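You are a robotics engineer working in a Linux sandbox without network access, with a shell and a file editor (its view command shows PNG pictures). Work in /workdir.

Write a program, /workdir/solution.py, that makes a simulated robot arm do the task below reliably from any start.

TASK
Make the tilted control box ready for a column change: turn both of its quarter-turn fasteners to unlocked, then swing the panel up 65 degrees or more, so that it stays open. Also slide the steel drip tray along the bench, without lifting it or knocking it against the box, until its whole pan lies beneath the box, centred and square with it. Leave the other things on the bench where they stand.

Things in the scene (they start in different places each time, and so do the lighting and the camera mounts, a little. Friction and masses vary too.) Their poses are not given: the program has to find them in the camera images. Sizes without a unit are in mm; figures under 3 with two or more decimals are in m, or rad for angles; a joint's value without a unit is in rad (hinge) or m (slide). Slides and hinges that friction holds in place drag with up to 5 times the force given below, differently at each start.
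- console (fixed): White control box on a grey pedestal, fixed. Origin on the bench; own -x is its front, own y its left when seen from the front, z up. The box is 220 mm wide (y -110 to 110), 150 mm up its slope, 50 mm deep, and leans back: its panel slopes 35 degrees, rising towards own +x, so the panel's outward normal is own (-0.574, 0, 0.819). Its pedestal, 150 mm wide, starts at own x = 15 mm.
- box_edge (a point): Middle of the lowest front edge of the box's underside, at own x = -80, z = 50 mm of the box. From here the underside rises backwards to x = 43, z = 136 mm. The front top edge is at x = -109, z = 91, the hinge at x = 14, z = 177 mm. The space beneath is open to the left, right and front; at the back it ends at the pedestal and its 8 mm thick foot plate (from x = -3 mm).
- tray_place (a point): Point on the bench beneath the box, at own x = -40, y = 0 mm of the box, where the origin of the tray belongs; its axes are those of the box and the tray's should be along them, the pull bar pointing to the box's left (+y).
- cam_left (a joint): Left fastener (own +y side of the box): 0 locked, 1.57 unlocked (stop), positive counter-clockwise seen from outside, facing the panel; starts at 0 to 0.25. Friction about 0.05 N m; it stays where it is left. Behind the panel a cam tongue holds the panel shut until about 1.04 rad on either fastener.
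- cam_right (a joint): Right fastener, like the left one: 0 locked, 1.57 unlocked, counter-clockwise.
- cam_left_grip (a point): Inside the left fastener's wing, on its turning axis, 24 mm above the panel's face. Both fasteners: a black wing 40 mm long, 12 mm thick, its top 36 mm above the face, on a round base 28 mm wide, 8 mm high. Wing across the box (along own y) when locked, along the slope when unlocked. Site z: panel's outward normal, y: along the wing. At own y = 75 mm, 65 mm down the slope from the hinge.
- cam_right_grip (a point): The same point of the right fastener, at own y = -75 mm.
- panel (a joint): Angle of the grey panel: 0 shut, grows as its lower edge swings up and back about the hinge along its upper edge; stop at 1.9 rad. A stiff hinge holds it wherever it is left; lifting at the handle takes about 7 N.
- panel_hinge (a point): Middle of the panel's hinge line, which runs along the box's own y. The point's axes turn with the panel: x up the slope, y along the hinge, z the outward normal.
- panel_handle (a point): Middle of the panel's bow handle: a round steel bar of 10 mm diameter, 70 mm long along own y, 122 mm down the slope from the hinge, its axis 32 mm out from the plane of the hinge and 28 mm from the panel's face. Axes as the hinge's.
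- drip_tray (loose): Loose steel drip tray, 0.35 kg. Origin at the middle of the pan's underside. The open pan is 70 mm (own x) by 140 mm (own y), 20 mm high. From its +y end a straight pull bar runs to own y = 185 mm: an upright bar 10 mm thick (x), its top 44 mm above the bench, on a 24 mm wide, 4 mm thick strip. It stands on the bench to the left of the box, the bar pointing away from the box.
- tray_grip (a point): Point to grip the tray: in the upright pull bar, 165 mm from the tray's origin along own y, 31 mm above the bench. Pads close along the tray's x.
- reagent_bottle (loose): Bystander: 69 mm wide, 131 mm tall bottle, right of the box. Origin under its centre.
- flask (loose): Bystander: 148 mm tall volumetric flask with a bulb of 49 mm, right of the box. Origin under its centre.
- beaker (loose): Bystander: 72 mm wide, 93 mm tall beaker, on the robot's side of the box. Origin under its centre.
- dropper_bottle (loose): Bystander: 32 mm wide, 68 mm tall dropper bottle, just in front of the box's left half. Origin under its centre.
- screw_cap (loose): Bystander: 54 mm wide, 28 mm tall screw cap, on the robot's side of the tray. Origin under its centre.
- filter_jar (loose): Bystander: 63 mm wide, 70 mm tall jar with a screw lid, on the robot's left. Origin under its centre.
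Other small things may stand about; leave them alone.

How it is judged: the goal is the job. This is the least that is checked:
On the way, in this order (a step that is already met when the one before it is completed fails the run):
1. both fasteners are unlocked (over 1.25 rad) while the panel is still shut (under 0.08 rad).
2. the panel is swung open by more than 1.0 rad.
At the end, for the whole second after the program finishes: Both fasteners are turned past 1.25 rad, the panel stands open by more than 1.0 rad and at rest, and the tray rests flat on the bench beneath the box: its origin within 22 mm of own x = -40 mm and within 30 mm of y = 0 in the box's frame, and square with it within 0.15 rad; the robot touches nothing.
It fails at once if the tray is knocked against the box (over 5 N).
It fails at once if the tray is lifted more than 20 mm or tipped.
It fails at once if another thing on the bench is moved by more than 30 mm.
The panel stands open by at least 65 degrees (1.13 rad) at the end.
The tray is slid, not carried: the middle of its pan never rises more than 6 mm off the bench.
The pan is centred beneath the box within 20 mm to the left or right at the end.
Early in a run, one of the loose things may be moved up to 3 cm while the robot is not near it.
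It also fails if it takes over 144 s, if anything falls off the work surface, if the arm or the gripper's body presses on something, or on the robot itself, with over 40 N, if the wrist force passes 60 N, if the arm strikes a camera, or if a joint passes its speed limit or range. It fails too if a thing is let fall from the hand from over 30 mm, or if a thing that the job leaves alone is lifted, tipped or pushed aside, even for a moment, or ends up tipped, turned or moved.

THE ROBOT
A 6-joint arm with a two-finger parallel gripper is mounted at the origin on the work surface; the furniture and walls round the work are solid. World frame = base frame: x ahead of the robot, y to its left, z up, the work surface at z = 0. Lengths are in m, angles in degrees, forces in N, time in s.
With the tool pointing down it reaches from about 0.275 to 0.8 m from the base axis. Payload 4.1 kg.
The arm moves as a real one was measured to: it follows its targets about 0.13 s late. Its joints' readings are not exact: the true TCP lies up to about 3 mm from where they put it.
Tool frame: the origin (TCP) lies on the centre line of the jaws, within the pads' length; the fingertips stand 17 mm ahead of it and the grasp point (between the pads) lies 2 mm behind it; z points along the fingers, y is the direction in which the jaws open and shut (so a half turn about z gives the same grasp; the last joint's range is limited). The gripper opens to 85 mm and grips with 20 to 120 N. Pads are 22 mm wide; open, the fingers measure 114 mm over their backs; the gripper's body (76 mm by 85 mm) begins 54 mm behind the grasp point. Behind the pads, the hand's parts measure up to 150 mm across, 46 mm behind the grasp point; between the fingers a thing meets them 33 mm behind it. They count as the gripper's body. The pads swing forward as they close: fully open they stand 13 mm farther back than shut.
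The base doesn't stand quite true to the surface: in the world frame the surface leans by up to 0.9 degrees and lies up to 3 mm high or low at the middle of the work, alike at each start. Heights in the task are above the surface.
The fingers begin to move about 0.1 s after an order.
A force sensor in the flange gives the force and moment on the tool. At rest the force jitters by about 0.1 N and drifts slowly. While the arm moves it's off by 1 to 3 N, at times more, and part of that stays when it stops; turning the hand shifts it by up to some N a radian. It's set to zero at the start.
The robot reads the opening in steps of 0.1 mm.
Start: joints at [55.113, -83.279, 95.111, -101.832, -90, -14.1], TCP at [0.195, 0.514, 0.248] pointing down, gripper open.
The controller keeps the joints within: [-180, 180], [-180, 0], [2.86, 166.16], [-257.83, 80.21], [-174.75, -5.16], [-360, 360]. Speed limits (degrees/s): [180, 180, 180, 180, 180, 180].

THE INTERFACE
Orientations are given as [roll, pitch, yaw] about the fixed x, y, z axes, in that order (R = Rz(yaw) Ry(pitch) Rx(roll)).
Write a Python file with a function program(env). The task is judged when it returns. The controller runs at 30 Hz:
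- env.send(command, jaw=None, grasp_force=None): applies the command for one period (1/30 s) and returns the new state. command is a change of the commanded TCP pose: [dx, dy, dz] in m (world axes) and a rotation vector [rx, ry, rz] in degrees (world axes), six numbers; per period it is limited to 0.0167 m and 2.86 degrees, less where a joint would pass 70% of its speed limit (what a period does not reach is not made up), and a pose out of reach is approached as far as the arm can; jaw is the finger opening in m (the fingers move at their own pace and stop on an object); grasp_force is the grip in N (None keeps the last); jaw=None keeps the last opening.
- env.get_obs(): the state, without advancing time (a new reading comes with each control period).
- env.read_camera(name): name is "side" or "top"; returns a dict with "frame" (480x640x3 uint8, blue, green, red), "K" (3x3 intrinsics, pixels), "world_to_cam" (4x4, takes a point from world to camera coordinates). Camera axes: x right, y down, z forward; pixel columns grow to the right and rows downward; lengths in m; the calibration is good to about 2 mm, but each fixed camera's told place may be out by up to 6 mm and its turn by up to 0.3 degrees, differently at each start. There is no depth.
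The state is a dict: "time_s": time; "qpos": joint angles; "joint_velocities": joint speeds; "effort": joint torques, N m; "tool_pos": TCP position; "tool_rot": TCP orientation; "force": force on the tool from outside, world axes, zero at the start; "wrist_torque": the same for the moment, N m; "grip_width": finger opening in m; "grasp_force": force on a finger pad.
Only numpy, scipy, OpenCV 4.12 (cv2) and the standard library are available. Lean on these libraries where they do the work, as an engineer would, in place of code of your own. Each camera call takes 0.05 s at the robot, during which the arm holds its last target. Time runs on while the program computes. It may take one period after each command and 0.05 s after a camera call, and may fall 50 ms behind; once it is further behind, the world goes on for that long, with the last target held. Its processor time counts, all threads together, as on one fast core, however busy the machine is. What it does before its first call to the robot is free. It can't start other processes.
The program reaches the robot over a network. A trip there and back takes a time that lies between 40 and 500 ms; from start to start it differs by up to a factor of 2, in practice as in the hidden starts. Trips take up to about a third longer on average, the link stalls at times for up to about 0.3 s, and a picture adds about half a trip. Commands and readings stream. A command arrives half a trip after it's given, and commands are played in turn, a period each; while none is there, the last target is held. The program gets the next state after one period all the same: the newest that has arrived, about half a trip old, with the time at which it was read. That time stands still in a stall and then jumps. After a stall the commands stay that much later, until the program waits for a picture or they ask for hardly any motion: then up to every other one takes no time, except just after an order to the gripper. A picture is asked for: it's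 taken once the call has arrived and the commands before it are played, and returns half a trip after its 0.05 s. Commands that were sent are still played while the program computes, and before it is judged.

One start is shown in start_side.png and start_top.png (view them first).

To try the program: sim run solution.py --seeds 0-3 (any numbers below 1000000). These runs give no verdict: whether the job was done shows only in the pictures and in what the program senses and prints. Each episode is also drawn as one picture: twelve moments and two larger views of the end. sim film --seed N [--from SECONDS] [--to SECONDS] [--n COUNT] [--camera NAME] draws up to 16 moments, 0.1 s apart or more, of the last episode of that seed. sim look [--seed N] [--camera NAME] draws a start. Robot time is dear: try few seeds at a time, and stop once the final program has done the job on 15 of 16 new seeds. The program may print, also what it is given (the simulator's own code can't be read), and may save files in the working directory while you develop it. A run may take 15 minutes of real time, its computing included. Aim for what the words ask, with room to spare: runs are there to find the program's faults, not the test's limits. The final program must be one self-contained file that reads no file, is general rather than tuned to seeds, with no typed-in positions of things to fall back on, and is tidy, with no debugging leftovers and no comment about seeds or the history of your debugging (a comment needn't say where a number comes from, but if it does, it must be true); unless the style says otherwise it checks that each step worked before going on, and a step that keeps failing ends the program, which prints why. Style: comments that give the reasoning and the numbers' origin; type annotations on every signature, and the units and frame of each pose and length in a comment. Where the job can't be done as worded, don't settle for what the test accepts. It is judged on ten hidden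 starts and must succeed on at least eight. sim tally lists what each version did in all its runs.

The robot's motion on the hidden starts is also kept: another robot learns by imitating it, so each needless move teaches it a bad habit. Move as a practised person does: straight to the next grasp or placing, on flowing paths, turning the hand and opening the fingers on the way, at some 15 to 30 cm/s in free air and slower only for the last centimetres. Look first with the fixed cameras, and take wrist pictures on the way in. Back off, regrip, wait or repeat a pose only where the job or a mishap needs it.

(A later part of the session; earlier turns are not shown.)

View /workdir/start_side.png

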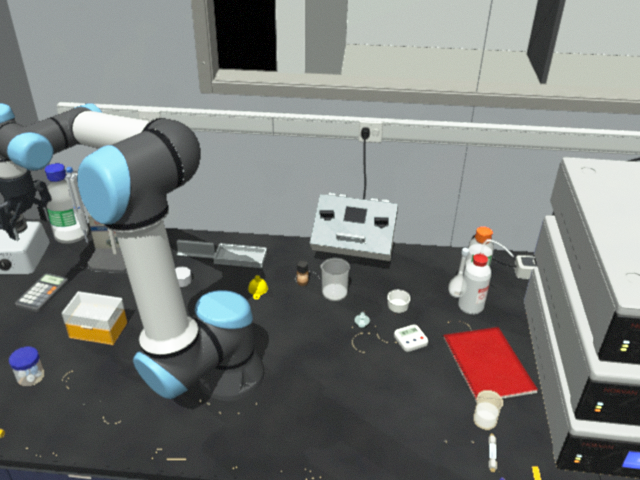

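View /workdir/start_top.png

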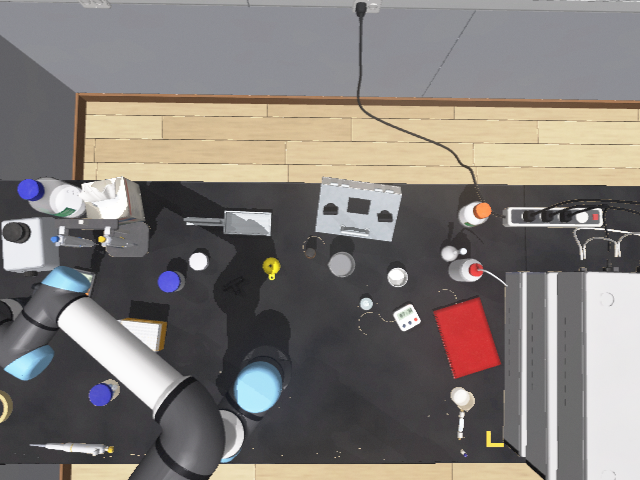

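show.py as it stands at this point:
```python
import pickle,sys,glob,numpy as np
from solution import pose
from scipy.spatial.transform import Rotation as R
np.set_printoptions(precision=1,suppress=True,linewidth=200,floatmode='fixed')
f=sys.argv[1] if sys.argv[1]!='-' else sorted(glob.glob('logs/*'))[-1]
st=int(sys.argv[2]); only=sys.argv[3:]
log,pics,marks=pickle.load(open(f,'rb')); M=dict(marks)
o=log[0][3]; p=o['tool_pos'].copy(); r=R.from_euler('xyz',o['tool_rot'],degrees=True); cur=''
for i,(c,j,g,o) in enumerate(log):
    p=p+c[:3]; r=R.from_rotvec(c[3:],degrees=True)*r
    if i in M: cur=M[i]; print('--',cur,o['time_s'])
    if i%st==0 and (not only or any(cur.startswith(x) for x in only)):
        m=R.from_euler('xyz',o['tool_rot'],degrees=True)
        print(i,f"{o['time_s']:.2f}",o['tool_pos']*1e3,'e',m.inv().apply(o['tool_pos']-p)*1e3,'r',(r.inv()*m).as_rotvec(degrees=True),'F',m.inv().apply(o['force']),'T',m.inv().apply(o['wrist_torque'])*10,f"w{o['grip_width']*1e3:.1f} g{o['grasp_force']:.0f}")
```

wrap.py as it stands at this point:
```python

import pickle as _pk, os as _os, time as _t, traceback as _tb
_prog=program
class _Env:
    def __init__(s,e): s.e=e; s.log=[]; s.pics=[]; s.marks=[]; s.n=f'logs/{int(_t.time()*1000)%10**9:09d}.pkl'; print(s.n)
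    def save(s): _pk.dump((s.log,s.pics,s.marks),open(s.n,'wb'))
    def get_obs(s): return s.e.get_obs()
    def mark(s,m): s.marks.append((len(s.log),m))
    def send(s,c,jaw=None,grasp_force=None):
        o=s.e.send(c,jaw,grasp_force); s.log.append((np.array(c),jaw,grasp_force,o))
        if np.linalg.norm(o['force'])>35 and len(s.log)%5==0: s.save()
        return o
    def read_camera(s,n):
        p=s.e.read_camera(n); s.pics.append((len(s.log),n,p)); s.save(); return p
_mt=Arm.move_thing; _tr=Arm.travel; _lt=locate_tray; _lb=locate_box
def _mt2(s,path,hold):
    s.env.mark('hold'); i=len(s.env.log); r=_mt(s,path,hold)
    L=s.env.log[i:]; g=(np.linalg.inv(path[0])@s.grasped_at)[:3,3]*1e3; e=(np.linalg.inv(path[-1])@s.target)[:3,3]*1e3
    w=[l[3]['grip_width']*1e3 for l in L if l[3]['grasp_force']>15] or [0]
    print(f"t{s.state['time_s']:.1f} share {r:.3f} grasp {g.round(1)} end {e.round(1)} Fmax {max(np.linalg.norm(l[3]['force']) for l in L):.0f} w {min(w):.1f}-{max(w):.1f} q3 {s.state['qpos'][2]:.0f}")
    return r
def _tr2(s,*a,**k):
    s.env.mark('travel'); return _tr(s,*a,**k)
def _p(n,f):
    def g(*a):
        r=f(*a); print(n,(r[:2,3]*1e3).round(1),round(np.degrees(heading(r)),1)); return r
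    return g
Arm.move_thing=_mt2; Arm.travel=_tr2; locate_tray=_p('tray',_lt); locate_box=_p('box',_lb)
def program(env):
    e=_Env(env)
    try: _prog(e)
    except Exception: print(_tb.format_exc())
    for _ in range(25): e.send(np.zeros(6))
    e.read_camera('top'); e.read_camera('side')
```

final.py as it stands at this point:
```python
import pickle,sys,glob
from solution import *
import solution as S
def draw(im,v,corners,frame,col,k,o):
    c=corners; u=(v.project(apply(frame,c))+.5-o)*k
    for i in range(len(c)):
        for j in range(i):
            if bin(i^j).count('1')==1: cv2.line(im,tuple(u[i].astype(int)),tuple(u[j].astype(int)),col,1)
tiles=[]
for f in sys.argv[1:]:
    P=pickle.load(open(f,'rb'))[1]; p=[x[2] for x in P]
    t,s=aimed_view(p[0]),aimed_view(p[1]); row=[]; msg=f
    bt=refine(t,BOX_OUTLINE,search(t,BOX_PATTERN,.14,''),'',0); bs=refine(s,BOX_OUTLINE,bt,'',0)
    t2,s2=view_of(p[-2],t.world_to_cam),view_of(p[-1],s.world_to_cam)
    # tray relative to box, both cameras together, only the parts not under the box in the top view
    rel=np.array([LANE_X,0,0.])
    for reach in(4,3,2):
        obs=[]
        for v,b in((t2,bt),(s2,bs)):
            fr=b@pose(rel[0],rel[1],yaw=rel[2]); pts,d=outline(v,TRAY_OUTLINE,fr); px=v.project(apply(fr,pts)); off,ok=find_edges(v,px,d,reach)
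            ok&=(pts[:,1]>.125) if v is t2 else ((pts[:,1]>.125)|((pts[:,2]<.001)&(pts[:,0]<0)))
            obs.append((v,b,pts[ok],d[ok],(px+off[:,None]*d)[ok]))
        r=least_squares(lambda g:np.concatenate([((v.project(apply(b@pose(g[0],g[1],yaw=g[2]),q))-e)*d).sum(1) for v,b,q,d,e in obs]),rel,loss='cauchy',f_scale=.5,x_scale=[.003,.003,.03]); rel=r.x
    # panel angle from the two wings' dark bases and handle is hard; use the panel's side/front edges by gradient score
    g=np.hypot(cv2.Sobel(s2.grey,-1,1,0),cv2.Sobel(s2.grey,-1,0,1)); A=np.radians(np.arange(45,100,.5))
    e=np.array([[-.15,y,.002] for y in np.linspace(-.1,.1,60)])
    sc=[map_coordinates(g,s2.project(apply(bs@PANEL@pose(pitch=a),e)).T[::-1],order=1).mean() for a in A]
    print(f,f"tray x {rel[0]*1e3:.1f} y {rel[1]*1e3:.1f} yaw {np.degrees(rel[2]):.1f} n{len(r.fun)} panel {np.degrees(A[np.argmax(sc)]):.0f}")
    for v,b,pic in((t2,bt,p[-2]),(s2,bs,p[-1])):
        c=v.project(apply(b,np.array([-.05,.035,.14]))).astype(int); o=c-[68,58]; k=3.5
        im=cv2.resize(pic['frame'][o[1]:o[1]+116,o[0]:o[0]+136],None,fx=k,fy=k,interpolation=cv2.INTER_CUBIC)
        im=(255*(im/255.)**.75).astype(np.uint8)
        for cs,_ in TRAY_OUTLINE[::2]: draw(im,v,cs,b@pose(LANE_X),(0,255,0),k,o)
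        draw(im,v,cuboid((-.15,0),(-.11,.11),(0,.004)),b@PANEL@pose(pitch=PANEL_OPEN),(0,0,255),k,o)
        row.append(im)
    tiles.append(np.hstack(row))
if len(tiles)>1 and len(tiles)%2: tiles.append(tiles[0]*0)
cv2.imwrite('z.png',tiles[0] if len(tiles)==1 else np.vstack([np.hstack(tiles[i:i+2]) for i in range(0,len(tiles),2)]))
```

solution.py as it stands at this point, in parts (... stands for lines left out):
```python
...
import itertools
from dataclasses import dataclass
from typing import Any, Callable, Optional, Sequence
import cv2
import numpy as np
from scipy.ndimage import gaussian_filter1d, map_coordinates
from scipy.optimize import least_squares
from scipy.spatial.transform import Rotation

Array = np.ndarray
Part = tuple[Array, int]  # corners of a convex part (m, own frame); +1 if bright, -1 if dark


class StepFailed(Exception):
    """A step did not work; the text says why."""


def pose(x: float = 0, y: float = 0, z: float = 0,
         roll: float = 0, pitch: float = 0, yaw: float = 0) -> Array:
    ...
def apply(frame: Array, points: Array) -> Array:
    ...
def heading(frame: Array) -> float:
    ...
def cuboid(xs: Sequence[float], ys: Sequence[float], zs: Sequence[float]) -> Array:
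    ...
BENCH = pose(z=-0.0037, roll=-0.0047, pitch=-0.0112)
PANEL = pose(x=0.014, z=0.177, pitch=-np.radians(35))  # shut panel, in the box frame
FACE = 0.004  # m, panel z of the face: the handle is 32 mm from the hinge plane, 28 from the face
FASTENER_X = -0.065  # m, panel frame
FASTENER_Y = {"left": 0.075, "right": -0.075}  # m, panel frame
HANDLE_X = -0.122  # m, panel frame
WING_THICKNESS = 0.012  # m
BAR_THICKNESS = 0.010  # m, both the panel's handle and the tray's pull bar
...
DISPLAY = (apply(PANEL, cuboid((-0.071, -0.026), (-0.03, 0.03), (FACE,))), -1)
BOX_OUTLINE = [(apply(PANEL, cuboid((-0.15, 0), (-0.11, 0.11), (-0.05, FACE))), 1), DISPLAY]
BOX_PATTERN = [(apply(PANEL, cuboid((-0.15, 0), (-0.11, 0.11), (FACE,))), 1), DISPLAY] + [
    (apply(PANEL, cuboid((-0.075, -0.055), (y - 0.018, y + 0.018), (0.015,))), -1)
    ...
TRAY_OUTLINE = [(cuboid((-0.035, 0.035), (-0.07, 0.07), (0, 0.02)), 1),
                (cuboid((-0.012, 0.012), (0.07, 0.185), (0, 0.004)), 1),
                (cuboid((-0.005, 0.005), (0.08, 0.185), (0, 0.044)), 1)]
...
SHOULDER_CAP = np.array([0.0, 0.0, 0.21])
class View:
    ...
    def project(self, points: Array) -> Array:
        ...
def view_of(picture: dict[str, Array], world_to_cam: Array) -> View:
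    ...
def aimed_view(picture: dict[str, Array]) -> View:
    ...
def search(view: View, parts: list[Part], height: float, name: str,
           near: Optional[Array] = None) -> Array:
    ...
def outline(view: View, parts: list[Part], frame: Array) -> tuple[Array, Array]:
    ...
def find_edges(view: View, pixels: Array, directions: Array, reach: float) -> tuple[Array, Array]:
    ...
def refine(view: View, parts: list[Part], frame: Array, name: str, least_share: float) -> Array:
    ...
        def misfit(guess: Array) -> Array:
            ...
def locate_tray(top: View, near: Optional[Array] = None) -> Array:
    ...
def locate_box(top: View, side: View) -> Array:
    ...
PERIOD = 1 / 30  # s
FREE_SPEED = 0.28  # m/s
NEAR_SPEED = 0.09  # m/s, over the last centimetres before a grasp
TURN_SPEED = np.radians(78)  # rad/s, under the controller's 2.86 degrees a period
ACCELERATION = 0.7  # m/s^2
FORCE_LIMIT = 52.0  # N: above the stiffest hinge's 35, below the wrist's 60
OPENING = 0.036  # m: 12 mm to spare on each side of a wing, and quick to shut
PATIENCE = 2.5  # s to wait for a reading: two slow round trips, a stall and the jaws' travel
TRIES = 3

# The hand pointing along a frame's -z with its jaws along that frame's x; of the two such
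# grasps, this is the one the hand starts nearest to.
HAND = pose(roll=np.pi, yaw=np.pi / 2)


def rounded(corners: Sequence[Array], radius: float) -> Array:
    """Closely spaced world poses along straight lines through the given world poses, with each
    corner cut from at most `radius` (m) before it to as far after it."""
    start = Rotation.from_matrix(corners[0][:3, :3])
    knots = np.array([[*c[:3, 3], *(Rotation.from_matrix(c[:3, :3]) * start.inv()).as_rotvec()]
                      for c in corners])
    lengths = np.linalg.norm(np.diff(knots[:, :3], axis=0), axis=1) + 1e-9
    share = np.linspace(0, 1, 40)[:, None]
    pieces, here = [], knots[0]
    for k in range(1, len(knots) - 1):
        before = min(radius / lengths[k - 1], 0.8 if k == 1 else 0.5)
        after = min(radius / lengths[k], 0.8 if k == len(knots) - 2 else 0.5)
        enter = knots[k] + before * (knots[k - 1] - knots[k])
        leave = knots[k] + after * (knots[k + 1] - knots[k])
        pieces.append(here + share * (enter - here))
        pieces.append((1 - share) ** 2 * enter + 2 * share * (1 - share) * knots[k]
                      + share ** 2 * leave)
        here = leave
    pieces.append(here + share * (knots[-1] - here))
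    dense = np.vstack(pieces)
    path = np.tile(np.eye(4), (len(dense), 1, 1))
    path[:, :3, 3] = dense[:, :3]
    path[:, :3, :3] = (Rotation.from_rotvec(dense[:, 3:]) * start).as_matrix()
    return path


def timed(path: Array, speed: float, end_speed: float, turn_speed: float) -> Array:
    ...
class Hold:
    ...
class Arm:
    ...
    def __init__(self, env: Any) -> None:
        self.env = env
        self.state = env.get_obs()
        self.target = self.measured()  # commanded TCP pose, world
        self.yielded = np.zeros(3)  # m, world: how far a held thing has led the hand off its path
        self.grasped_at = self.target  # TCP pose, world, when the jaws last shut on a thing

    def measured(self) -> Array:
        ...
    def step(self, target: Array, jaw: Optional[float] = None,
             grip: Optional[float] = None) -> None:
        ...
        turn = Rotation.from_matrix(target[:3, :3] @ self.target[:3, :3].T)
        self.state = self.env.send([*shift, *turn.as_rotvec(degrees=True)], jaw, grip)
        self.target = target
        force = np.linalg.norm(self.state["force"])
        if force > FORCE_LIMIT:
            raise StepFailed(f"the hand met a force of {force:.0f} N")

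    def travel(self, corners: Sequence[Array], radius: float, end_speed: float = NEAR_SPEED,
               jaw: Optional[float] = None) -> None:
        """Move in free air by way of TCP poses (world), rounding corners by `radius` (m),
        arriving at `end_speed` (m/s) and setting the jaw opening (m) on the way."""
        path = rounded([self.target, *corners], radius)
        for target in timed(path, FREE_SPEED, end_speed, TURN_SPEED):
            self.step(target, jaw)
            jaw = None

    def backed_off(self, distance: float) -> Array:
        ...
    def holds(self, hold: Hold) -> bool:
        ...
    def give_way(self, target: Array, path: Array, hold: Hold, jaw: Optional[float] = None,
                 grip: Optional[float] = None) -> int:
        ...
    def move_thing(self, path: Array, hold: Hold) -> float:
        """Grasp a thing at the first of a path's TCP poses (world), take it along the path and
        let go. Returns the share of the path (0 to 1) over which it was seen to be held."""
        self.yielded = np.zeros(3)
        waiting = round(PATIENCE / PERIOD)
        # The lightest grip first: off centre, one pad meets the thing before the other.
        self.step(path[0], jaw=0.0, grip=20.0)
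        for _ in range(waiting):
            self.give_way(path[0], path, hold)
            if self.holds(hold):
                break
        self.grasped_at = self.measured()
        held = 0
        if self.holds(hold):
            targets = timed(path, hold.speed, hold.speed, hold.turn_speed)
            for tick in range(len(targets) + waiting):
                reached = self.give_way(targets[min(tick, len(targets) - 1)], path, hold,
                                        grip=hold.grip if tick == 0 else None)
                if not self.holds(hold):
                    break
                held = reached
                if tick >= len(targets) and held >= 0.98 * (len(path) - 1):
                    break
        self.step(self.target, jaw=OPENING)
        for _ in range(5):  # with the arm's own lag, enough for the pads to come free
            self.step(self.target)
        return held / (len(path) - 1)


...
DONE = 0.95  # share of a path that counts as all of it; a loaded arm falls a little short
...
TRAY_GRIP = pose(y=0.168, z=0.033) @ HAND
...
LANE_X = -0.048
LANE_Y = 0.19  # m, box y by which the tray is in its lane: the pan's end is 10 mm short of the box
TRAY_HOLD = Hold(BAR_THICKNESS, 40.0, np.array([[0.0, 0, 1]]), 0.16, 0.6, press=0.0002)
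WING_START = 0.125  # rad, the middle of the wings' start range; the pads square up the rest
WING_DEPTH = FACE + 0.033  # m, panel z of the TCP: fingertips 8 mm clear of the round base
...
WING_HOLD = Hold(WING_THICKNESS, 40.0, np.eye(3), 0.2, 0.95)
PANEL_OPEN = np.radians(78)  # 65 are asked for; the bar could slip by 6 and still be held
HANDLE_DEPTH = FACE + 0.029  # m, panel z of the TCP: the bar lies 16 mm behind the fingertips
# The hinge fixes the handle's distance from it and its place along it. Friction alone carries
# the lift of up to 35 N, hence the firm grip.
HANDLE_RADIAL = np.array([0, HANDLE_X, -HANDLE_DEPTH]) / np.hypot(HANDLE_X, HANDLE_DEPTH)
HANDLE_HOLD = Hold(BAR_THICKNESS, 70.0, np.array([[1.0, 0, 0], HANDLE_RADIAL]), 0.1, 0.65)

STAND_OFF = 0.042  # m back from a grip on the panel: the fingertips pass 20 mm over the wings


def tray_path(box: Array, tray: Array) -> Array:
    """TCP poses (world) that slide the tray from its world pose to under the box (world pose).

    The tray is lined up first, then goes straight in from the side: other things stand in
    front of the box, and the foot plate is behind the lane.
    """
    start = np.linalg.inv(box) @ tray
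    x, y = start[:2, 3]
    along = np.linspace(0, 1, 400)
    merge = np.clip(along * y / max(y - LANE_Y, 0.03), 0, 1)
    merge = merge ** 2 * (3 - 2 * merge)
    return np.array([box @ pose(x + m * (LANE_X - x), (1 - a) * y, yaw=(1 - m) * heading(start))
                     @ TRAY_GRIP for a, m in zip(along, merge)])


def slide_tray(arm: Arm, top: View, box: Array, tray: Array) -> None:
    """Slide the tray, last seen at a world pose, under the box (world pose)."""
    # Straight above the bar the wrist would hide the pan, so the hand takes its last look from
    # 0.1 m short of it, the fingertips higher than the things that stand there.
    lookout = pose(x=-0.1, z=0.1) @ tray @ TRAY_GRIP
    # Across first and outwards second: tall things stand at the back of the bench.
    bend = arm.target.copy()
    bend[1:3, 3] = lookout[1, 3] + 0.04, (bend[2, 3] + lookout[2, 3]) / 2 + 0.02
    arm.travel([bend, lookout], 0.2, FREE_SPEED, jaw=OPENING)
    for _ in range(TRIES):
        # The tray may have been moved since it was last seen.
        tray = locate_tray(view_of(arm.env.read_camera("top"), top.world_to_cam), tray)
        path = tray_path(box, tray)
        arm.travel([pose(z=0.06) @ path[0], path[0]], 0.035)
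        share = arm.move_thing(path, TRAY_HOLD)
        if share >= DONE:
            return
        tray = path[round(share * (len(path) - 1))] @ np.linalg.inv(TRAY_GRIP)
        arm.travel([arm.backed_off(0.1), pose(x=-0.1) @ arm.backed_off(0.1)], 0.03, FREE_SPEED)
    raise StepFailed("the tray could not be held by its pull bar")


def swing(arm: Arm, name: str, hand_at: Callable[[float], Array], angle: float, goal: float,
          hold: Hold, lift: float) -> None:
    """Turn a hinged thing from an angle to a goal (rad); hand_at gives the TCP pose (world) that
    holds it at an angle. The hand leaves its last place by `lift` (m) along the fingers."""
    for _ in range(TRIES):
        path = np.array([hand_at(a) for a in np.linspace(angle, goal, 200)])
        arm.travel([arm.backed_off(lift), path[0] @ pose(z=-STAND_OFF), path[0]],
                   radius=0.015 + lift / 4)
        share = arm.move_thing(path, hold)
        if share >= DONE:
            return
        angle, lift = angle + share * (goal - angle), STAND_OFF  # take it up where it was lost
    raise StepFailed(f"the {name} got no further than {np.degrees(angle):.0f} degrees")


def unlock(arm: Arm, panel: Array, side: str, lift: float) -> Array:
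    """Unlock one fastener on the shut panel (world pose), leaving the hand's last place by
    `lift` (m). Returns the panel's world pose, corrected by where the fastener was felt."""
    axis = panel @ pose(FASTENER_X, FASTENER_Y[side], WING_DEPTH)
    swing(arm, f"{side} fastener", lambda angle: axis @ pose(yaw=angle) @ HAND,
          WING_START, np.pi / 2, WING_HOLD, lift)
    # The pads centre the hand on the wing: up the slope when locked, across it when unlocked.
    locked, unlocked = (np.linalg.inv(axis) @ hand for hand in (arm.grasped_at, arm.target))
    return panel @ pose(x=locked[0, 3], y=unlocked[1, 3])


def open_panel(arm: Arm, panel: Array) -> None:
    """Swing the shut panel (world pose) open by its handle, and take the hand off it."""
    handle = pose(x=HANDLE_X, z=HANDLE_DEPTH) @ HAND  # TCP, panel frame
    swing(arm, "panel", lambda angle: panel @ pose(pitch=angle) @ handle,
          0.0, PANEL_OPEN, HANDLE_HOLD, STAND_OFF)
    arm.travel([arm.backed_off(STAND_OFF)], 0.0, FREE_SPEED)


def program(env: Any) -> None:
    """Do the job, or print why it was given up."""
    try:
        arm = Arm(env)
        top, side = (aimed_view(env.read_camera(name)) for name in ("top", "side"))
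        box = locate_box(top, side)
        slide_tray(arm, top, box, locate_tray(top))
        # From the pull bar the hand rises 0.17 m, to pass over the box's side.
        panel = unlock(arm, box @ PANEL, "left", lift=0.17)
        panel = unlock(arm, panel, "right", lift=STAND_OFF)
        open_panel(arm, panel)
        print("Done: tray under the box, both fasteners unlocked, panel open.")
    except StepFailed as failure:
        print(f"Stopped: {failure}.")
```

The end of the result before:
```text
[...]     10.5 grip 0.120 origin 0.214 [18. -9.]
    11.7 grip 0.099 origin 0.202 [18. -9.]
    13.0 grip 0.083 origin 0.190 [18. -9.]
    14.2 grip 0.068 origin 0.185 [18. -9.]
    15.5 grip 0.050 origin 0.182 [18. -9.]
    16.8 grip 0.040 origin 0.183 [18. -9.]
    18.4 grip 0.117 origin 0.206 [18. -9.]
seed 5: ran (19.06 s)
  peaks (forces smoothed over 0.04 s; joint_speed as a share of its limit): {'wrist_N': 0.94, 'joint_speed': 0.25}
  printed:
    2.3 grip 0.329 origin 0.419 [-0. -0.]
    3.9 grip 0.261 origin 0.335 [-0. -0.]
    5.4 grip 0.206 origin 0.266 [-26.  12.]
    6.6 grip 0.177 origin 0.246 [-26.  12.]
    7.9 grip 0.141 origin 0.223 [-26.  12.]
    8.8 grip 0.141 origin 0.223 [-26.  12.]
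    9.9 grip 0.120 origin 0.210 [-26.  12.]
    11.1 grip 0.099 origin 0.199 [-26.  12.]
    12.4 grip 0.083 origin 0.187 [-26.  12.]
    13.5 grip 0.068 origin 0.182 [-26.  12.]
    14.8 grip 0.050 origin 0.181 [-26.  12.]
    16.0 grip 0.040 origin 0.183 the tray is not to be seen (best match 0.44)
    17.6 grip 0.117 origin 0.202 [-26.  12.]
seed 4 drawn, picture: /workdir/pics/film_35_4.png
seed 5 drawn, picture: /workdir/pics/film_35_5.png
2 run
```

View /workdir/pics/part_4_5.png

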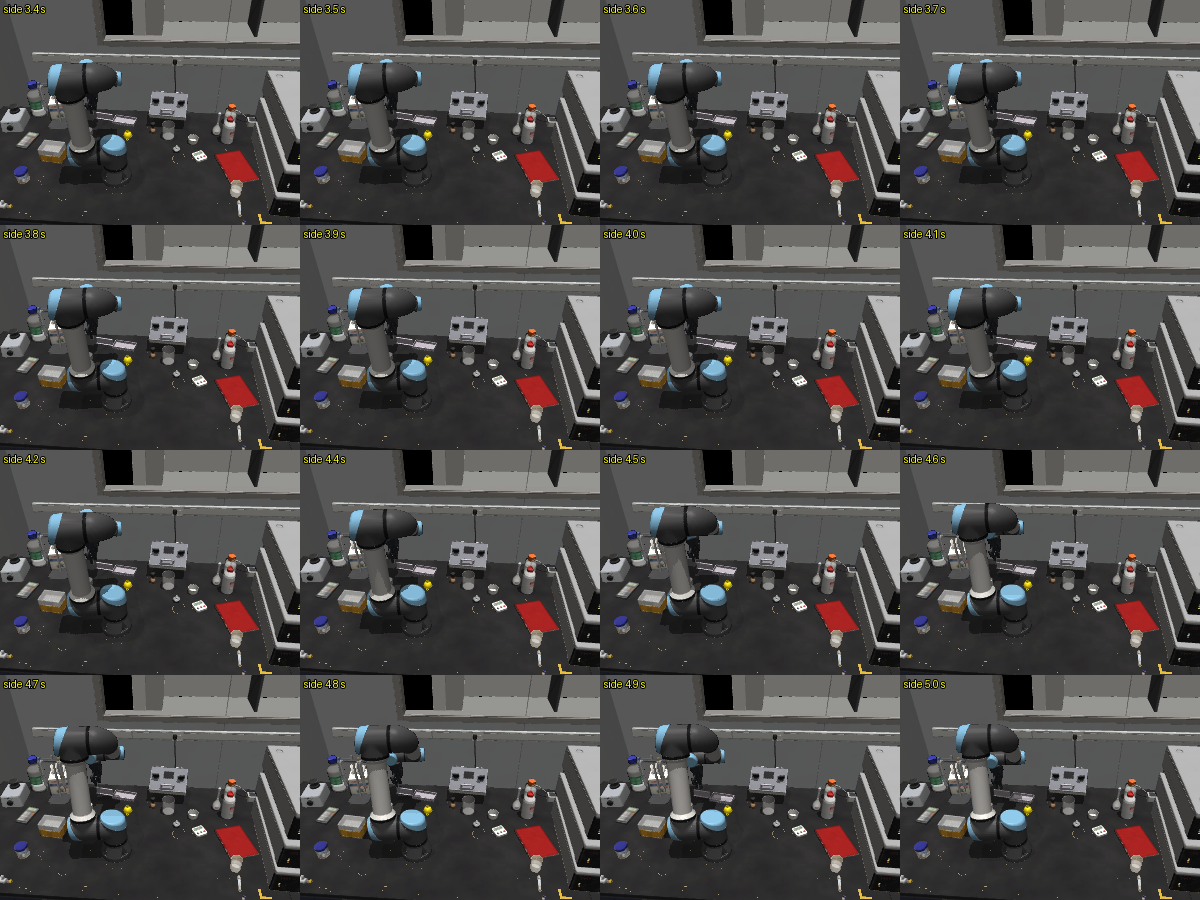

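```bash
cd /workdir; python3 - <<'E'
s=open('solution.py').read()
def rep(a,b):
    global s
    assert s.count(a)==1,a
    s=s.replace(a,b)
a=s.index('"""Make'); b=s.index("Lengths are in m")
s='''"""Make the control box ready for a column change: fasteners, drip tray, panel.

The fasteners come first because they are fixed, while the tray may still be moved early on.
The panel comes last because, once open, it stands where the wrist passes with the tray.

'''+s[b:]
rep("Part = tuple[Array, int]  # corners of a convex part (m, own frame); +1 if bright, -1 if dark\n",
"Part = tuple[Array, int]  # corners of a convex part (m, own frame); +1 if bright, -1 if dark\nVia = tuple[Array, float]  # TCP pose (world) at a path's corner; how far off (m) it may be cut\n")
rep('''def rounded(corners: Sequence[Array], radius: float) -> Array:
    """Closely spaced world poses along straight lines through the given world poses, with each
    corner cut from at most `radius` (m) before it to as far after it."""
    start = Rotation.from_matrix(corners[0][:3, :3])
''','''def rounded(first: Array, vias: Sequence[Via], last: Array) -> Array:
    """Closely spaced world poses from one world pose to another, along straight lines between
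    the vias, with the corners rounded."""
    corners = [first, *(corner for corner, _ in vias), last]
    start = Rotation.from_matrix(first[:3, :3])
''')
rep("    for k in range(1, len(knots) - 1):\n","    for k, (_, radius) in enumerate(vias, 1):\n")
a=s.index("    def travel("); b=s.index("        for target in timed(path, FREE")
s=s[:a]+'''    def travel(self, vias: Sequence[Via], goal: Array, end_speed: float,
               jaw: Optional[float] = None) -> None:
        """Move in free air to a TCP pose (world), no faster than `end_speed` (m/s) near it,
        and set the jaw opening (m) on the way."""
        path = rounded(self.target, vias, goal)
'''+s[b:]
rep('''        self.grasped_at = self.target  # TCP pose, world, when the jaws last shut on a thing
''','')
rep("        self.grasped_at = self.measured()\n","")
rep("STAND_OFF = 0.042  # m back from a grip on the panel: the fingertips pass 20 mm over the wings\n",
'''STAND_OFF = 0.042  # m back from a grip on the panel: the fingertips pass 20 mm over the wings
# m, world x at which the hand crosses in front of the base: outside the arm's inner limit of
# 0.275 m, yet well short of the tall things along the back of the bench.
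CROSSING_X = 0.34
''')
s=s[:s.index("def slide_tray(")]+'''def swing(arm: Arm, name: str, hand_at: Callable[[float], Array], angle: float, goal: float,
          hold: Hold, vias: Sequence[Via]) -> None:
    """Come by way of the vias and turn a hinged thing from an angle to a goal (rad); hand_at
    gives the TCP pose (world) that holds it at an angle."""
    for _ in range(TRIES):
        path = np.array([hand_at(a) for a in np.linspace(angle, goal, 200)])
        arm.travel([*vias, (path[0] @ pose(z=-STAND_OFF), 0.035)], path[0], NEAR_SPEED, OPENING)
        share = arm.move_thing(path, hold)
        if share >= DONE:
            return
        angle, vias = angle + share * (goal - angle), []  # take it up again where it was lost
    raise StepFailed(f"the {name} got no further than {np.degrees(angle):.0f} degrees")


def unlock(arm: Arm, box: Array, side: str, vias: Sequence[Via]) -> None:
    """Come by way of the vias and unlock one fastener of the box (world pose)."""
    axis = box @ PANEL @ pose(FASTENER_X, FASTENER_Y[side], WING_DEPTH)
    swing(arm, f"{side} fastener", lambda angle: axis @ pose(yaw=angle) @ HAND,
          WING_START, np.pi / 2, WING_HOLD, vias)


def slide_tray(arm: Arm, top: View, box: Array, tray: Array) -> None:
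    """Come from a fastener and slide the tray, last seen at a world pose, under the box (world
    pose). `top` supplies the top camera's calibration."""
    vias = [(arm.backed_off(STAND_OFF), 0.025)]
    for _ in range(TRIES):
        # The tray may have been moved since it was last seen.
        tray = locate_tray(view_of(arm.env.read_camera("top"), top.world_to_cam), tray)
        path = tray_path(box, tray)
        arm.travel([*vias, (pose(z=0.11) @ path[0], 0.075)], path[0], NEAR_SPEED)
        share = arm.move_thing(path, TRAY_HOLD)
        if share >= DONE:
            return
        # The wrist hides the pan until it is drawn up and back by 0.1 m.
        tray, vias = path[round(share * (len(path) - 1))] @ np.linalg.inv(TRAY_GRIP), []
        arm.travel([(arm.backed_off(0.1), 0.03)], pose(x=-0.1) @ arm.backed_off(0.1), FREE_SPEED)
    raise StepFailed("the tray could not be held by its pull bar")


def open_panel(arm: Arm, box: Array) -> None:
    """Come from the tray's bar, swing the panel of the box (world pose) open, and let go."""
    handle = pose(x=HANDLE_X, z=HANDLE_DEPTH) @ HAND  # TCP, panel frame
    # The hand rises and tilts beside the box, then comes in level with the panel's face.
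    beside = box @ PANEL @ pose(y=0.15, z=STAND_OFF) @ handle
    swing(arm, "panel", lambda angle: box @ PANEL @ pose(pitch=angle) @ handle,
          0.0, PANEL_OPEN, HANDLE_HOLD, [(arm.backed_off(0.075), 0.045), (beside, 0.045)])
    arm.travel([], arm.backed_off(STAND_OFF), FREE_SPEED)


def program(env: Any) -> None:
    """Do the job, or print why it was given up."""
    try:
        arm = Arm(env)
        top, side = (aimed_view(env.read_camera(name)) for name in ("top", "side"))
        box, tray = locate_box(top, side), locate_tray(top)
        # The far fastener first, so that the near one leaves the hand on the tray's side.
        crossing = pose(x=CROSSING_X, z=arm.target[2, 3]) @ HAND
        unlock(arm, box, "right", [(crossing, 0.2)])
        unlock(arm, box, "left", [(arm.backed_off(STAND_OFF), 0.025)])
        slide_tray(arm, top, box, tray)
        open_panel(arm, box)
        print("Done: both fasteners unlocked, tray under the box, panel open.")
    except StepFailed as failure:
        print(f"Stopped: {failure}.")
'''
open('solution.py','w').write(s)
w=open('wrap.py').read()
w=w.replace("g=(np.linalg.inv(path[0])@s.grasped_at)[:3,3]*1e3; ","").replace("grasp {g.round(1)} ","")
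open('wrap.py','w').write(w)
f=open('final.py').read()
f=f.replace("A=np.radians(np.arange(45,100,.5))","A=np.radians(np.arange(71,90,.5))")
open('final.py','w').write(f)
E
cat solution.py wrap.py > dev.py; sim run dev.py --seeds 4-5 | tee o.txt;  python3 final.py $(grep -o 'logs/.*pkl' o.txt)
```

View /workdir/z.png

```text
seed 4: ran (29.87 s)
  peaks (forces smoothed over 0.04 s; joint_speed as a share of its limit): {'wrist_N': 30.14, 'joint_speed': 0.64}
  printed:
    logs/222965363.pkl
    box [ 503.5 -277.3] -7.8
    tray [460.   24.9] -7.3
    t8.4 share 0.985 end [-4.2  0.7 -0.7] Fmax 39 w 10.8-11.7 q3 127
    t13.6 share 0.990 end [-3.3  0.5 -0.7] Fmax 30 w 11.0-11.7 q3 138
    tray [477.9  16. ] -7.2
    t20.1 share 0.982 end [0.  0.  0.2] Fmax 7 w 9.3-9.6 q3 123
    t25.7 share 0.985 end [-0.2  2.3 -3.1] Fmax 40 w 7.5-10.5 q3 61
    Done: both fasteners unlocked, tray under the box, panel open.
seed 5: ran (29.02 s, 0.05 s of it while the program computed)
  peaks (forces smoothed over 0.04 s; joint_speed as a share of its limit): {'wrist_N': 23.99, 'joint_speed': 0.69}
  printed:
    logs/222965364.pkl
    box [ 501.6 -245.3] -5.0
    tray [441.3  26.3] -10.3
    t8.0 share 0.990 end [-4.2  0.9 -0.6] Fmax 23 w 11.0-11.4 q3 129
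    t13.1 share 0.985 end [-2.1  1.1 -0.4] Fmax 11 w 11.0-11.7 q3 140
    tray [415.2  38.1] -10.3
    t19.5 share 0.985 end [ 0.  -0.  -0.3] Fmax 4 w 9.3-9.6 q3 126
    t25.0 share 0.990 end [-2.8  1.4 -2. ] Fmax 25 w 7.5-9.0 q3 65
    Done: both fasteners unlocked, tray under the box, panel open.
seed 4 drawn, picture: /workdir/pics/film_37_4.png
seed 5 drawn, picture: /workdir/pics/film_37_5.png
2 run
logs/222965363.pkl tray x -51.1 y 2.6 yaw -0.4 n133 panel 76
logs/222965364.pkl tray x -48.5 y 0.6 yaw 0.0 n123 panel 76
```

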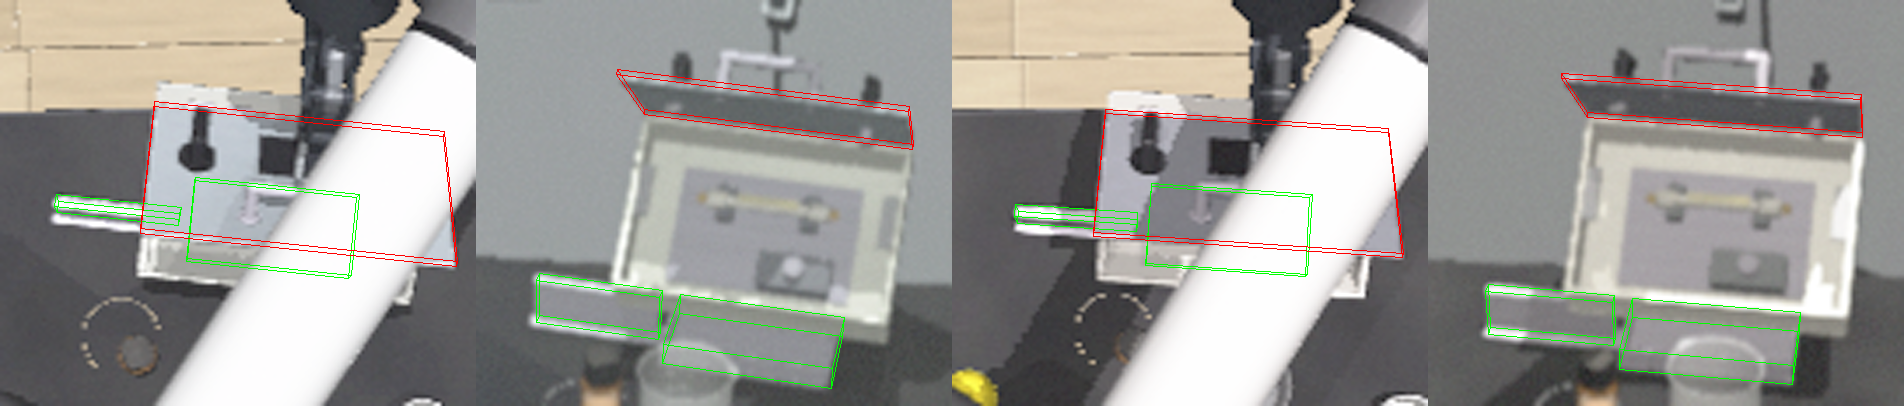

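```bash
cd /workdir; python3 - <<'E'
import pickle,numpy as np
np.set_printoptions(precision=0,suppress=True,linewidth=200)
log=pickle.load(open('logs/222965364.pkl','rb'))[0]
for i in range(20,150,6): o=log[i][3]; print(i,o['tool_pos']*1e3,o['qpos'],o['joint_velocities'])
V=np.array([l[3]['joint_velocities'] for l in log]);print(abs(V[150:]).max(0),abs(V[150:]).argmax(0)+150)
E
python3 show.py logs/222965363.pkl 3 hold | awk '$1=="--"||1' | cut -c1-175 | sed -n '1,45p;125,200p'
```

```text
20 [199. 502. 248.] [  54.  -85.   97. -102.  -90.  -16.] [-11. -13.  15.  -1.   0. -16.]
26 [207. 475. 248.] [  51.  -88.  100. -102.  -90.  -19.] [-21. -25.  26.  -1.   0. -30.]
32 [223. 418. 249.] [  46.  -94.  106. -102.  -90.  -28.] [-29. -27.  25.   2.  -0. -39.]
38 [239. 360. 249.] [  38. -100.  111. -101.  -90.  -37.] [-30. -23.  19.   4.  -0. -38.]
44 [251. 318. 249.] [  32. -104.  114. -100.  -90.  -45.] [-39. -25.  18.   7.  -0. -49.]
50 [267. 260. 248.] [  23. -109.  118.  -99.  -90.  -56.] [-46. -22.  14.   8.  -0. -56.]
56 [283. 204. 248.] [  13. -113.  120.  -97.  -90.  -69.] [-49. -16.   9.   7.   0. -60.]
62 [298. 150. 248.] [   3. -116.  122.  -96.  -90.  -81.] [-51. -11.   7.   1.  -0. -60.]
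68 [310. 105. 247.] [  -5. -117.  123.  -97.  -90.  -91.] [-51.  -7.   6.  -5.   1. -59.]
74 [325.  49. 245.] [ -16. -118.  124.  -99.  -90. -103.] [-50.  -3.   6. -13.   4. -57.]
80 [340.  -7. 242.] [ -26. -119.  126. -102.  -88. -115.] [-47.   2.   6. -21.  10. -53.]
86 [354. -66. 237.] [ -36. -118.  127. -107.  -85. -125.] [-45.   7.   6. -28.  17. -48.]
92 [ 365. -114.  232.] [ -44. -116.  128. -113.  -82. -134.] [-37.   9.   6. -28.  21. -37.]
98 [ 377. -166.  226.] [ -52. -113.  129. -119.  -76. -141.] [-40.  17.   6. -35.  30. -36.]
104 [ 389. -220.  219.] [ -59. -109.  130. -127.  -70. -148.] [-34.  26.   1. -36.  33. -30.]
110 [ 398. -263.  213.] [ -64. -104.  130. -132.  -65. -152.] [-26.  32.  -3. -35.  32. -22.]
116 [ 413. -303.  199.] [ -67.  -98.  129. -139.  -60. -154.] [ -2.  25.  -1. -30.   9.   1.]
122 [ 425. -313.  183.] [ -66.  -94.  129. -145.  -59. -153.] [  6.  15.   1. -20.  -1.   6.]
128 [ 432. -314.  174.] [ -66.  -92.  130. -147.  -60. -152.] [ 2.  3.  0. -4. -0.  2.]
134 [ 434. -314.  174.] [ -65.  -92.  130. -148.  -60. -152.] [ 0.  0. -1. -3.  3.  0.]
140 [ 434. -314.  174.] [ -65.  -92.  129. -148.  -59. -152.] [ 0. -0.  0. -0.  0. -0.]
146 [ 434. -314.  174.] [ -65.  -92.  129. -148.  -59. -152.] [-0.  0. -0.  0. -0.  0.]
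[ 85.  78.  65.  51.  70. 125.] [578 576 574 691 578 400]
-- travel 1.0667
-- hold 5.025
120 5.07 [ 405.3 -317.7  206.6] e [ 21.6  -3.2 -44.4] r [2.3 0.3 0.0] F [ 1.2 -1.3  1.4] T [ 9.1 -0.1 -0.0] w36.0 g0
123 5.14 [ 410.3 -328.7  200.9] e [ 11.1  -1.6 -36.1] r [1.2 0.2 0.1] F [ 1.1 -0.3  1.4] T [9.6 0.2 0.0] w36.0 g0
126 5.27 [ 417.9 -337.8  191.2] e [  2.9  -0.5 -23.2] r [0.4 0.1 0.0] F [-1.0  1.2  1.0] T [9.3 0.6 0.1] w36.0 g0
129 5.34 [ 421.9 -340.2  185.8] e [  1.1  -0.3 -16.3] r [0.1 0.0 0.0] F [-0.8 -1.1  0.8] T [9.7 1.1 0.0] w36.0 g0
132 5.45 [ 427.2 -341.8  178.6] e [ 0.2 -0.1 -7.3] r [0.0 0.0 0.0] F [-0.5 -1.0  2.1] T [9.5 1.1 0.1] w36.0 g0
135 5.54 [ 430.0 -342.3  174.7] e [ 0.1 -0.1 -2.5] r [0.0 0.0 0.0] F [-0.4 -0.8  2.1] T [9.6 1.3 0.1] w36.0 g0
138 5.66 [ 431.2 -342.5  173.1] e [ 0.1 -0.1 -0.4] r [0.0 0.0 0.0] F [ 0.8 -0.8  1.4] T [9.8 1.4 0.1] w32.4 g0
141 5.77 [ 431.8 -342.6  173.2] e [-0.0  0.5 -0.2] r [-0.1 -0.0 -0.0] F [-1.1 17.5  1.7] T [-37.3  -0.7  -1.0] w16.6 g9
144 5.87 [ 433.1 -342.5  174.6] e [ 0.0  0.9 -0.2] r [-0.3 -0.0 -0.1] F [-4.4 25.4 15.0] T [-56.3  -9.5  -0.7] w11.4 g27
147 5.97 [ 433.1 -342.5  174.7] e [ 0.0  0.2 -0.0] r [-0.3 -0.0  0.9] F [-4.4 24.8 14.2] T [-55.1  -9.5  -0.6] w11.4 g27
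150 6.07 [ 433.1 -342.5  174.6] e [ 0.0  0.0 -0.0] r [-0.3 -0.1  3.7] F [-4.3 24.7 13.9] T [-55.1  -9.6  -0.6] w11.4 g27
153 6.16 [ 433.1 -342.5  174.7] e [-0.0 -0.0 -0.0] r [-0.3 -0.1  8.4] F [-4.2 24.7 14.1] T [-55.0  -9.6  -0.7] w11.4 g27
156 6.26 [ 433.1 -342.5  174.6] e [-0.0 -0.0 -0.0] r [-0.3 -0.1 13.8] F [-4.3 24.8 14.1] T [-55.0  -9.7  -0.6] w11.4 g27
159 6.37 [ 433.3 -342.5  174.8] e [ 0.0  0.1 -0.0] r [-0.3 -0.1 19.3] F [-4.6 18.9 12.2] T [-39.9  -9.0  -0.9] w10.8 g46
162 6.46 [ 433.5 -342.5  175.0] e [-0.0  0.2 -0.0] r [-0.2 -0.1 24.4] F [-4.6 12.6 11.6] T [-23.8  -9.8   1.2] w10.8 g46
165 6.56 [ 433.6 -342.5  175.1] e [-0.0  0.1 -0.0] r [-0.1 -0.1 28.4] F [-4.0 10.8 10.1] T [-16.5 -10.1   1.3] w10.8 g47
168 6.65 [ 433.7 -342.5  175.2] e [-0.0  0.1 -0.0] r [-0.1 -0.1 31.0] F [-5.7 10.1 10.7] T [-15.1 -11.2   1.4] w10.8 g47
171 6.77 [ 433.7 -342.5  175.2] e [-0.0  0.0 -0.0] r [-0.1 -0.1 31.0] F [-5.9  9.6 12.1] T [-15.3 -13.4   1.3] w10.8 g46
174 6.86 [ 433.8 -342.5  175.3] e [-0.0  0.0 -0.0] r [-0.1 -0.1 31.6] F [-7.3  9.3 12.3] T [-14.9 -16.1   1.4] w10.8 g46
177 6.97 [ 433.8 -342.5  175.3] e [-0.0  0.1 -0.0] r [-0.1 -0.1 31.2] F [-9.7  9.5 14.4] T [-12.1 -18.4   1.3] w10.8 g46
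180 7.07 [ 433.9 -342.5  175.4] e [-0.0  0.1 -0.0] r [-0.1 -0.1 31.2] F [-10.1   6.8  12.0] T [ -8.3 -18.1   1.3] w10.8 g46
183 7.16 [ 434.0 -342.5  175.5] e [-0.0  0.1  0.0] r [-0.1 -0.1 31.7] F [-9.6  5.8 12.5] T [ -5.5 -16.8   1.3] w10.8 g46
186 7.23 [ 434.1 -342.5  175.5] e [-0.0  0.0  0.0] r [-0.0 -0.1 33.0] F [-9.5  5.4 11.3] T [ -4.1 -16.0   1.2] w10.8 g46
189 7.31 [ 434.1 -342.5  175.5] e [-0.0  0.0 -0.0] r [-0.0 -0.1 34.4] F [-10.9   6.5  11.6] T [ -2.9 -15.8   1.2] w10.8 g46
192 7.47 [ 434.2 -342.5  175.6] e [-0.0  0.1 -0.0] r [-0.0 -0.1 30.5] F [-10.1   4.7  11.8] T [ -1.3 -15.5   1.4] w10.8 g46
195 7.55 [ 434.3 -342.4  175.6] e [-0.0  0.0  0.0] r [-0.0 -0.1 29.0] F [-11.1   4.3  10.2] T [ -0.7 -15.0   1.3] w10.8 g46
198 7.67 [ 434.4 -342.4  175.7] e [-0.1  0.0  0.0] r [-0.0 -0.1 23.8] F [-9.7  3.8 10.8] T [  0.5 -12.8   1.3] w10.8 g47
201 7.75 [ 434.4 -342.4  175.7] e [-0.0  0.0  0.0] r [-0.0 -0.1 19.3] F [-9.8  3.1 10.1] T [  0.3 -11.3   1.2] w10.8 g47
204 7.86 [ 434.5 -342.3  175.7] e [-0.0  0.0  0.0] r [-0.0 -0.1 13.4] F [-10.1   3.5   8.6] T [ 0.0 -9.9  1.3] w10.8 g47
207 7.97 [ 434.5 -342.3  175.8] e [-0.0  0.0  0.0] r [-0.0 -0.1  7.8] F [-9.0  2.8  8.2] T [-0.3 -8.3  1.3] w10.8 g47
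210 8.07 [ 434.6 -342.3  175.8] e [-0.0  0.0  0.0] r [-0.0 -0.1  3.7] F [-8.4  1.1  7.6] T [-0.6 -6.7  1.3] w10.8 g47
213 8.18 [ 434.6 -342.2  175.8] e [-0.0  0.0  0.0] r [-0.0 -0.1  1.1] F [-8.1  1.3  6.7] T [-0.6 -5.3  1.3] w10.8 g47
216 8.25 [ 434.6 -342.2  175.8] e [-0.0  0.0  0.0] r [-0.0 -0.1  0.4] F [-8.5  2.4  6.0] T [-0.7 -4.1  1.2] w10.8 g47
219 8.34 [ 434.7 -342.2  175.8] e [-0.1  0.0  0.0] r [-0.0 -0.0  0.1] F [-6.6  1.9  5.2] T [-0.3 -1.7  1.2] w10.8 g47
-- travel 8.4083
-- hold 10.35
279 10.35 [ 433.6 -199.1  197.3] e [ -7.6  -1.1 -30.4] r [-0.0 -0.0 -4.3] F [ 0.9 -0.7  2.3] T [9.4 2.6 0.1] w36.0 g0
282 10.45 [ 438.9 -195.0  190.3] e [ -2.8  -0.2 -22.0] r [-0.0 -0.0 -1.6] F [ 0.8 -0.2  1.1] T [9.4 2.1 0.1] w36.0 g0
285 10.56 [ 444.6 -193.7  182.6] e [ -0.7   0.0 -12.5] r [-0.0  0.0 -0.4] F [-0.4  0.1  2.8] T [9.7 1.7 0.0] w36.0 g0
288 10.67 [ 449.2 -193.7  175.9] e [-0.1 -0.1 -4.4] r [ 0.0  0.0 -0.1] F [-0.6 -0.0  1.2] T [9.6 1.3 0.0] w36.0 g0
291 10.77 [ 451.1 -193.8  173.1] e [ 0.0 -0.1 -1.0] r [ 0.0  0.0 -0.0] F [-0.6 -0.8  1.2] T [9.8 1.2 0.2] w36.0 g0
294 10.86 [ 451.7 -193.9  172.5] e [ 0.0 -0.0 -0.2] r [ 0.0  0.0 -0.0] F [-0.2 -0.0  0.9] T [9.6 1.3 0.1] w30.0 g0
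297 10.95 [ 452.0 -194.0  172.6] e [-0.0  0.3 -0.1] r [-0.0 -0.0 -0.0] F [-0.3 17.0  0.6] T [-32.4   0.3  -1.5] w16.6 g8
660 23.70 [ 394.5 -262.0  160.8] e [ -0.1 -16.6  37.0] r [-18.4   0.1  -0.0] F [-2.8  9.8 13.6] T [-17.3  -7.9  -1.9] w7.5 g75
663 23.75 [ 394.0 -261.9  164.8] e [ -0.1 -19.0  40.4] r [-20.2   0.0  -0.0] F [-2.7 10.0 13.3] T [-18.2  -8.9  -2.1] w7.5 g75
666 23.86 [ 393.2 -261.8  173.7] e [ -0.1 -18.6  39.9] r [-19.9   0.0  -0.0] F [-4.1 10.4 14.1] T [-19.0 -11.5  -2.1] w7.5 g75
669 24.00 [ 393.2 -261.8  184.8] e [ -0.0 -16.9  37.4] r [-18.6   0.0  -0.0] F [-5.3  9.8 12.8] T [-20.2 -14.2  -1.9] w7.5 g75
672 24.08 [ 393.6 -261.9  191.0] e [ -0.1 -18.0  39.1] r [-19.5   0.0   0.0] F [-5.0 11.8 11.6] T [-22.5 -14.2  -2.0] w7.5 g75
675 24.18 [ 394.5 -262.0  198.9] e [ -0.1 -18.1  39.3] r [-19.5   0.1   0.0] F [-3.1 11.9 13.3] T [-21.4 -12.8  -2.2] w7.5 g75
678 24.27 [ 395.8 -262.2  206.2] e [ -0.1 -18.6  40.0] r [-19.9   0.1   0.0] F [-5.1  9.1 12.0] T [-20.9 -12.4  -2.2] w7.5 g75
681 24.37 [ 397.6 -262.4  213.4] e [ -0.1 -19.0  40.6] r [-20.2   0.1   0.0] F [-3.8  8.8 11.3] T [-20.6 -11.8  -2.2] w7.5 g75
684 24.46 [ 399.8 -262.7  220.6] e [ -0.1 -19.4  41.2] r [-20.5   0.1   0.0] F [-3.6  9.4 12.4] T [-19.4 -10.9  -2.2] w7.5 g75
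687 24.59 [ 403.6 -263.2  230.7] e [ -0.1 -17.8  39.1] r [-19.2   0.1  -0.0] F [-2.1  6.0 11.1] T [-16.2  -8.8  -2.1] w7.5 g75
690 24.68 [ 406.3 -263.5  236.6] e [ -0.1 -18.8  40.5] r [-20.0   0.1  -0.0] F [-1.4  6.3 11.4] T [-16.6  -8.8  -2.1] w7.5 g75
693 24.78 [ 410.4 -264.1  244.2] e [ -0.1 -18.5  40.2] r [-19.8   0.1  -0.0] F [-2.2  5.6  9.3] T [-14.6  -6.6  -2.0] w7.5 g75
696 24.89 [ 415.1 -264.7  251.7] e [ -0.1 -18.2  39.6] r [-19.4   0.1  -0.0] F [-1.5  3.4  9.2] T [-11.8  -4.5  -2.1] w7.5 g75
699 24.98 [ 419.1 -265.2  257.3] e [ -0.1 -17.9  39.2] r [-19.2   0.1  -0.0] F [-2.2  2.3  8.4] T [-10.0  -3.1  -2.0] w7.5 g75
702 25.08 [ 424.7 -265.9  264.2] e [ -0.0 -14.0  33.2] r [-16.0   0.1  -0.0] F [-1.0  1.9  8.8] T [-8.3 -1.3 -1.9] w7.5 g75
705 25.19 [ 430.8 -266.7  270.7] e [-0.0 -9.7 25.3] r [-12.0   0.1  -0.0] F [1.4 0.1 7.6] T [-6.1  0.6 -1.7] w7.5 g75
708 25.28 [ 436.3 -267.4  275.9] e [-0.0 -6.4 18.5] r [-8.5  0.1 -0.0] F [2.6 0.5 7.5] T [-5.4  2.0 -1.7] w7.5 g75
711 25.39 [ 443.1 -268.3  281.5] e [ 0.0 -3.2 10.2] r [-4.6  0.1 -0.0] F [ 3.3 -1.7  6.7] T [-2.6  4.0 -1.6] w7.5 g75
714 25.48 [ 448.0 -268.9  285.1] e [ 0.0 -1.3  4.5] r [-1.8  0.1 -0.1] F [ 2.5 -4.5  6.2] T [ 5.3  5.5 -1.5] w7.5 g75
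717 25.58 [ 450.5 -269.2  286.8] e [ 0.0 -0.4  1.5] r [-0.4  0.1 -0.1] F [ 3.0 -5.0  4.7] T [ 5.1  4.7 -1.5] w7.5 g75
720 25.69 [ 451.2 -269.3  287.4] e [ 0.1 -0.2  0.6] r [ 0.0  0.0 -0.1] F [ 2.2 -2.7  5.2] T [ 0.0  3.1 -1.6] w7.5 g75
-- travel 25.75
```

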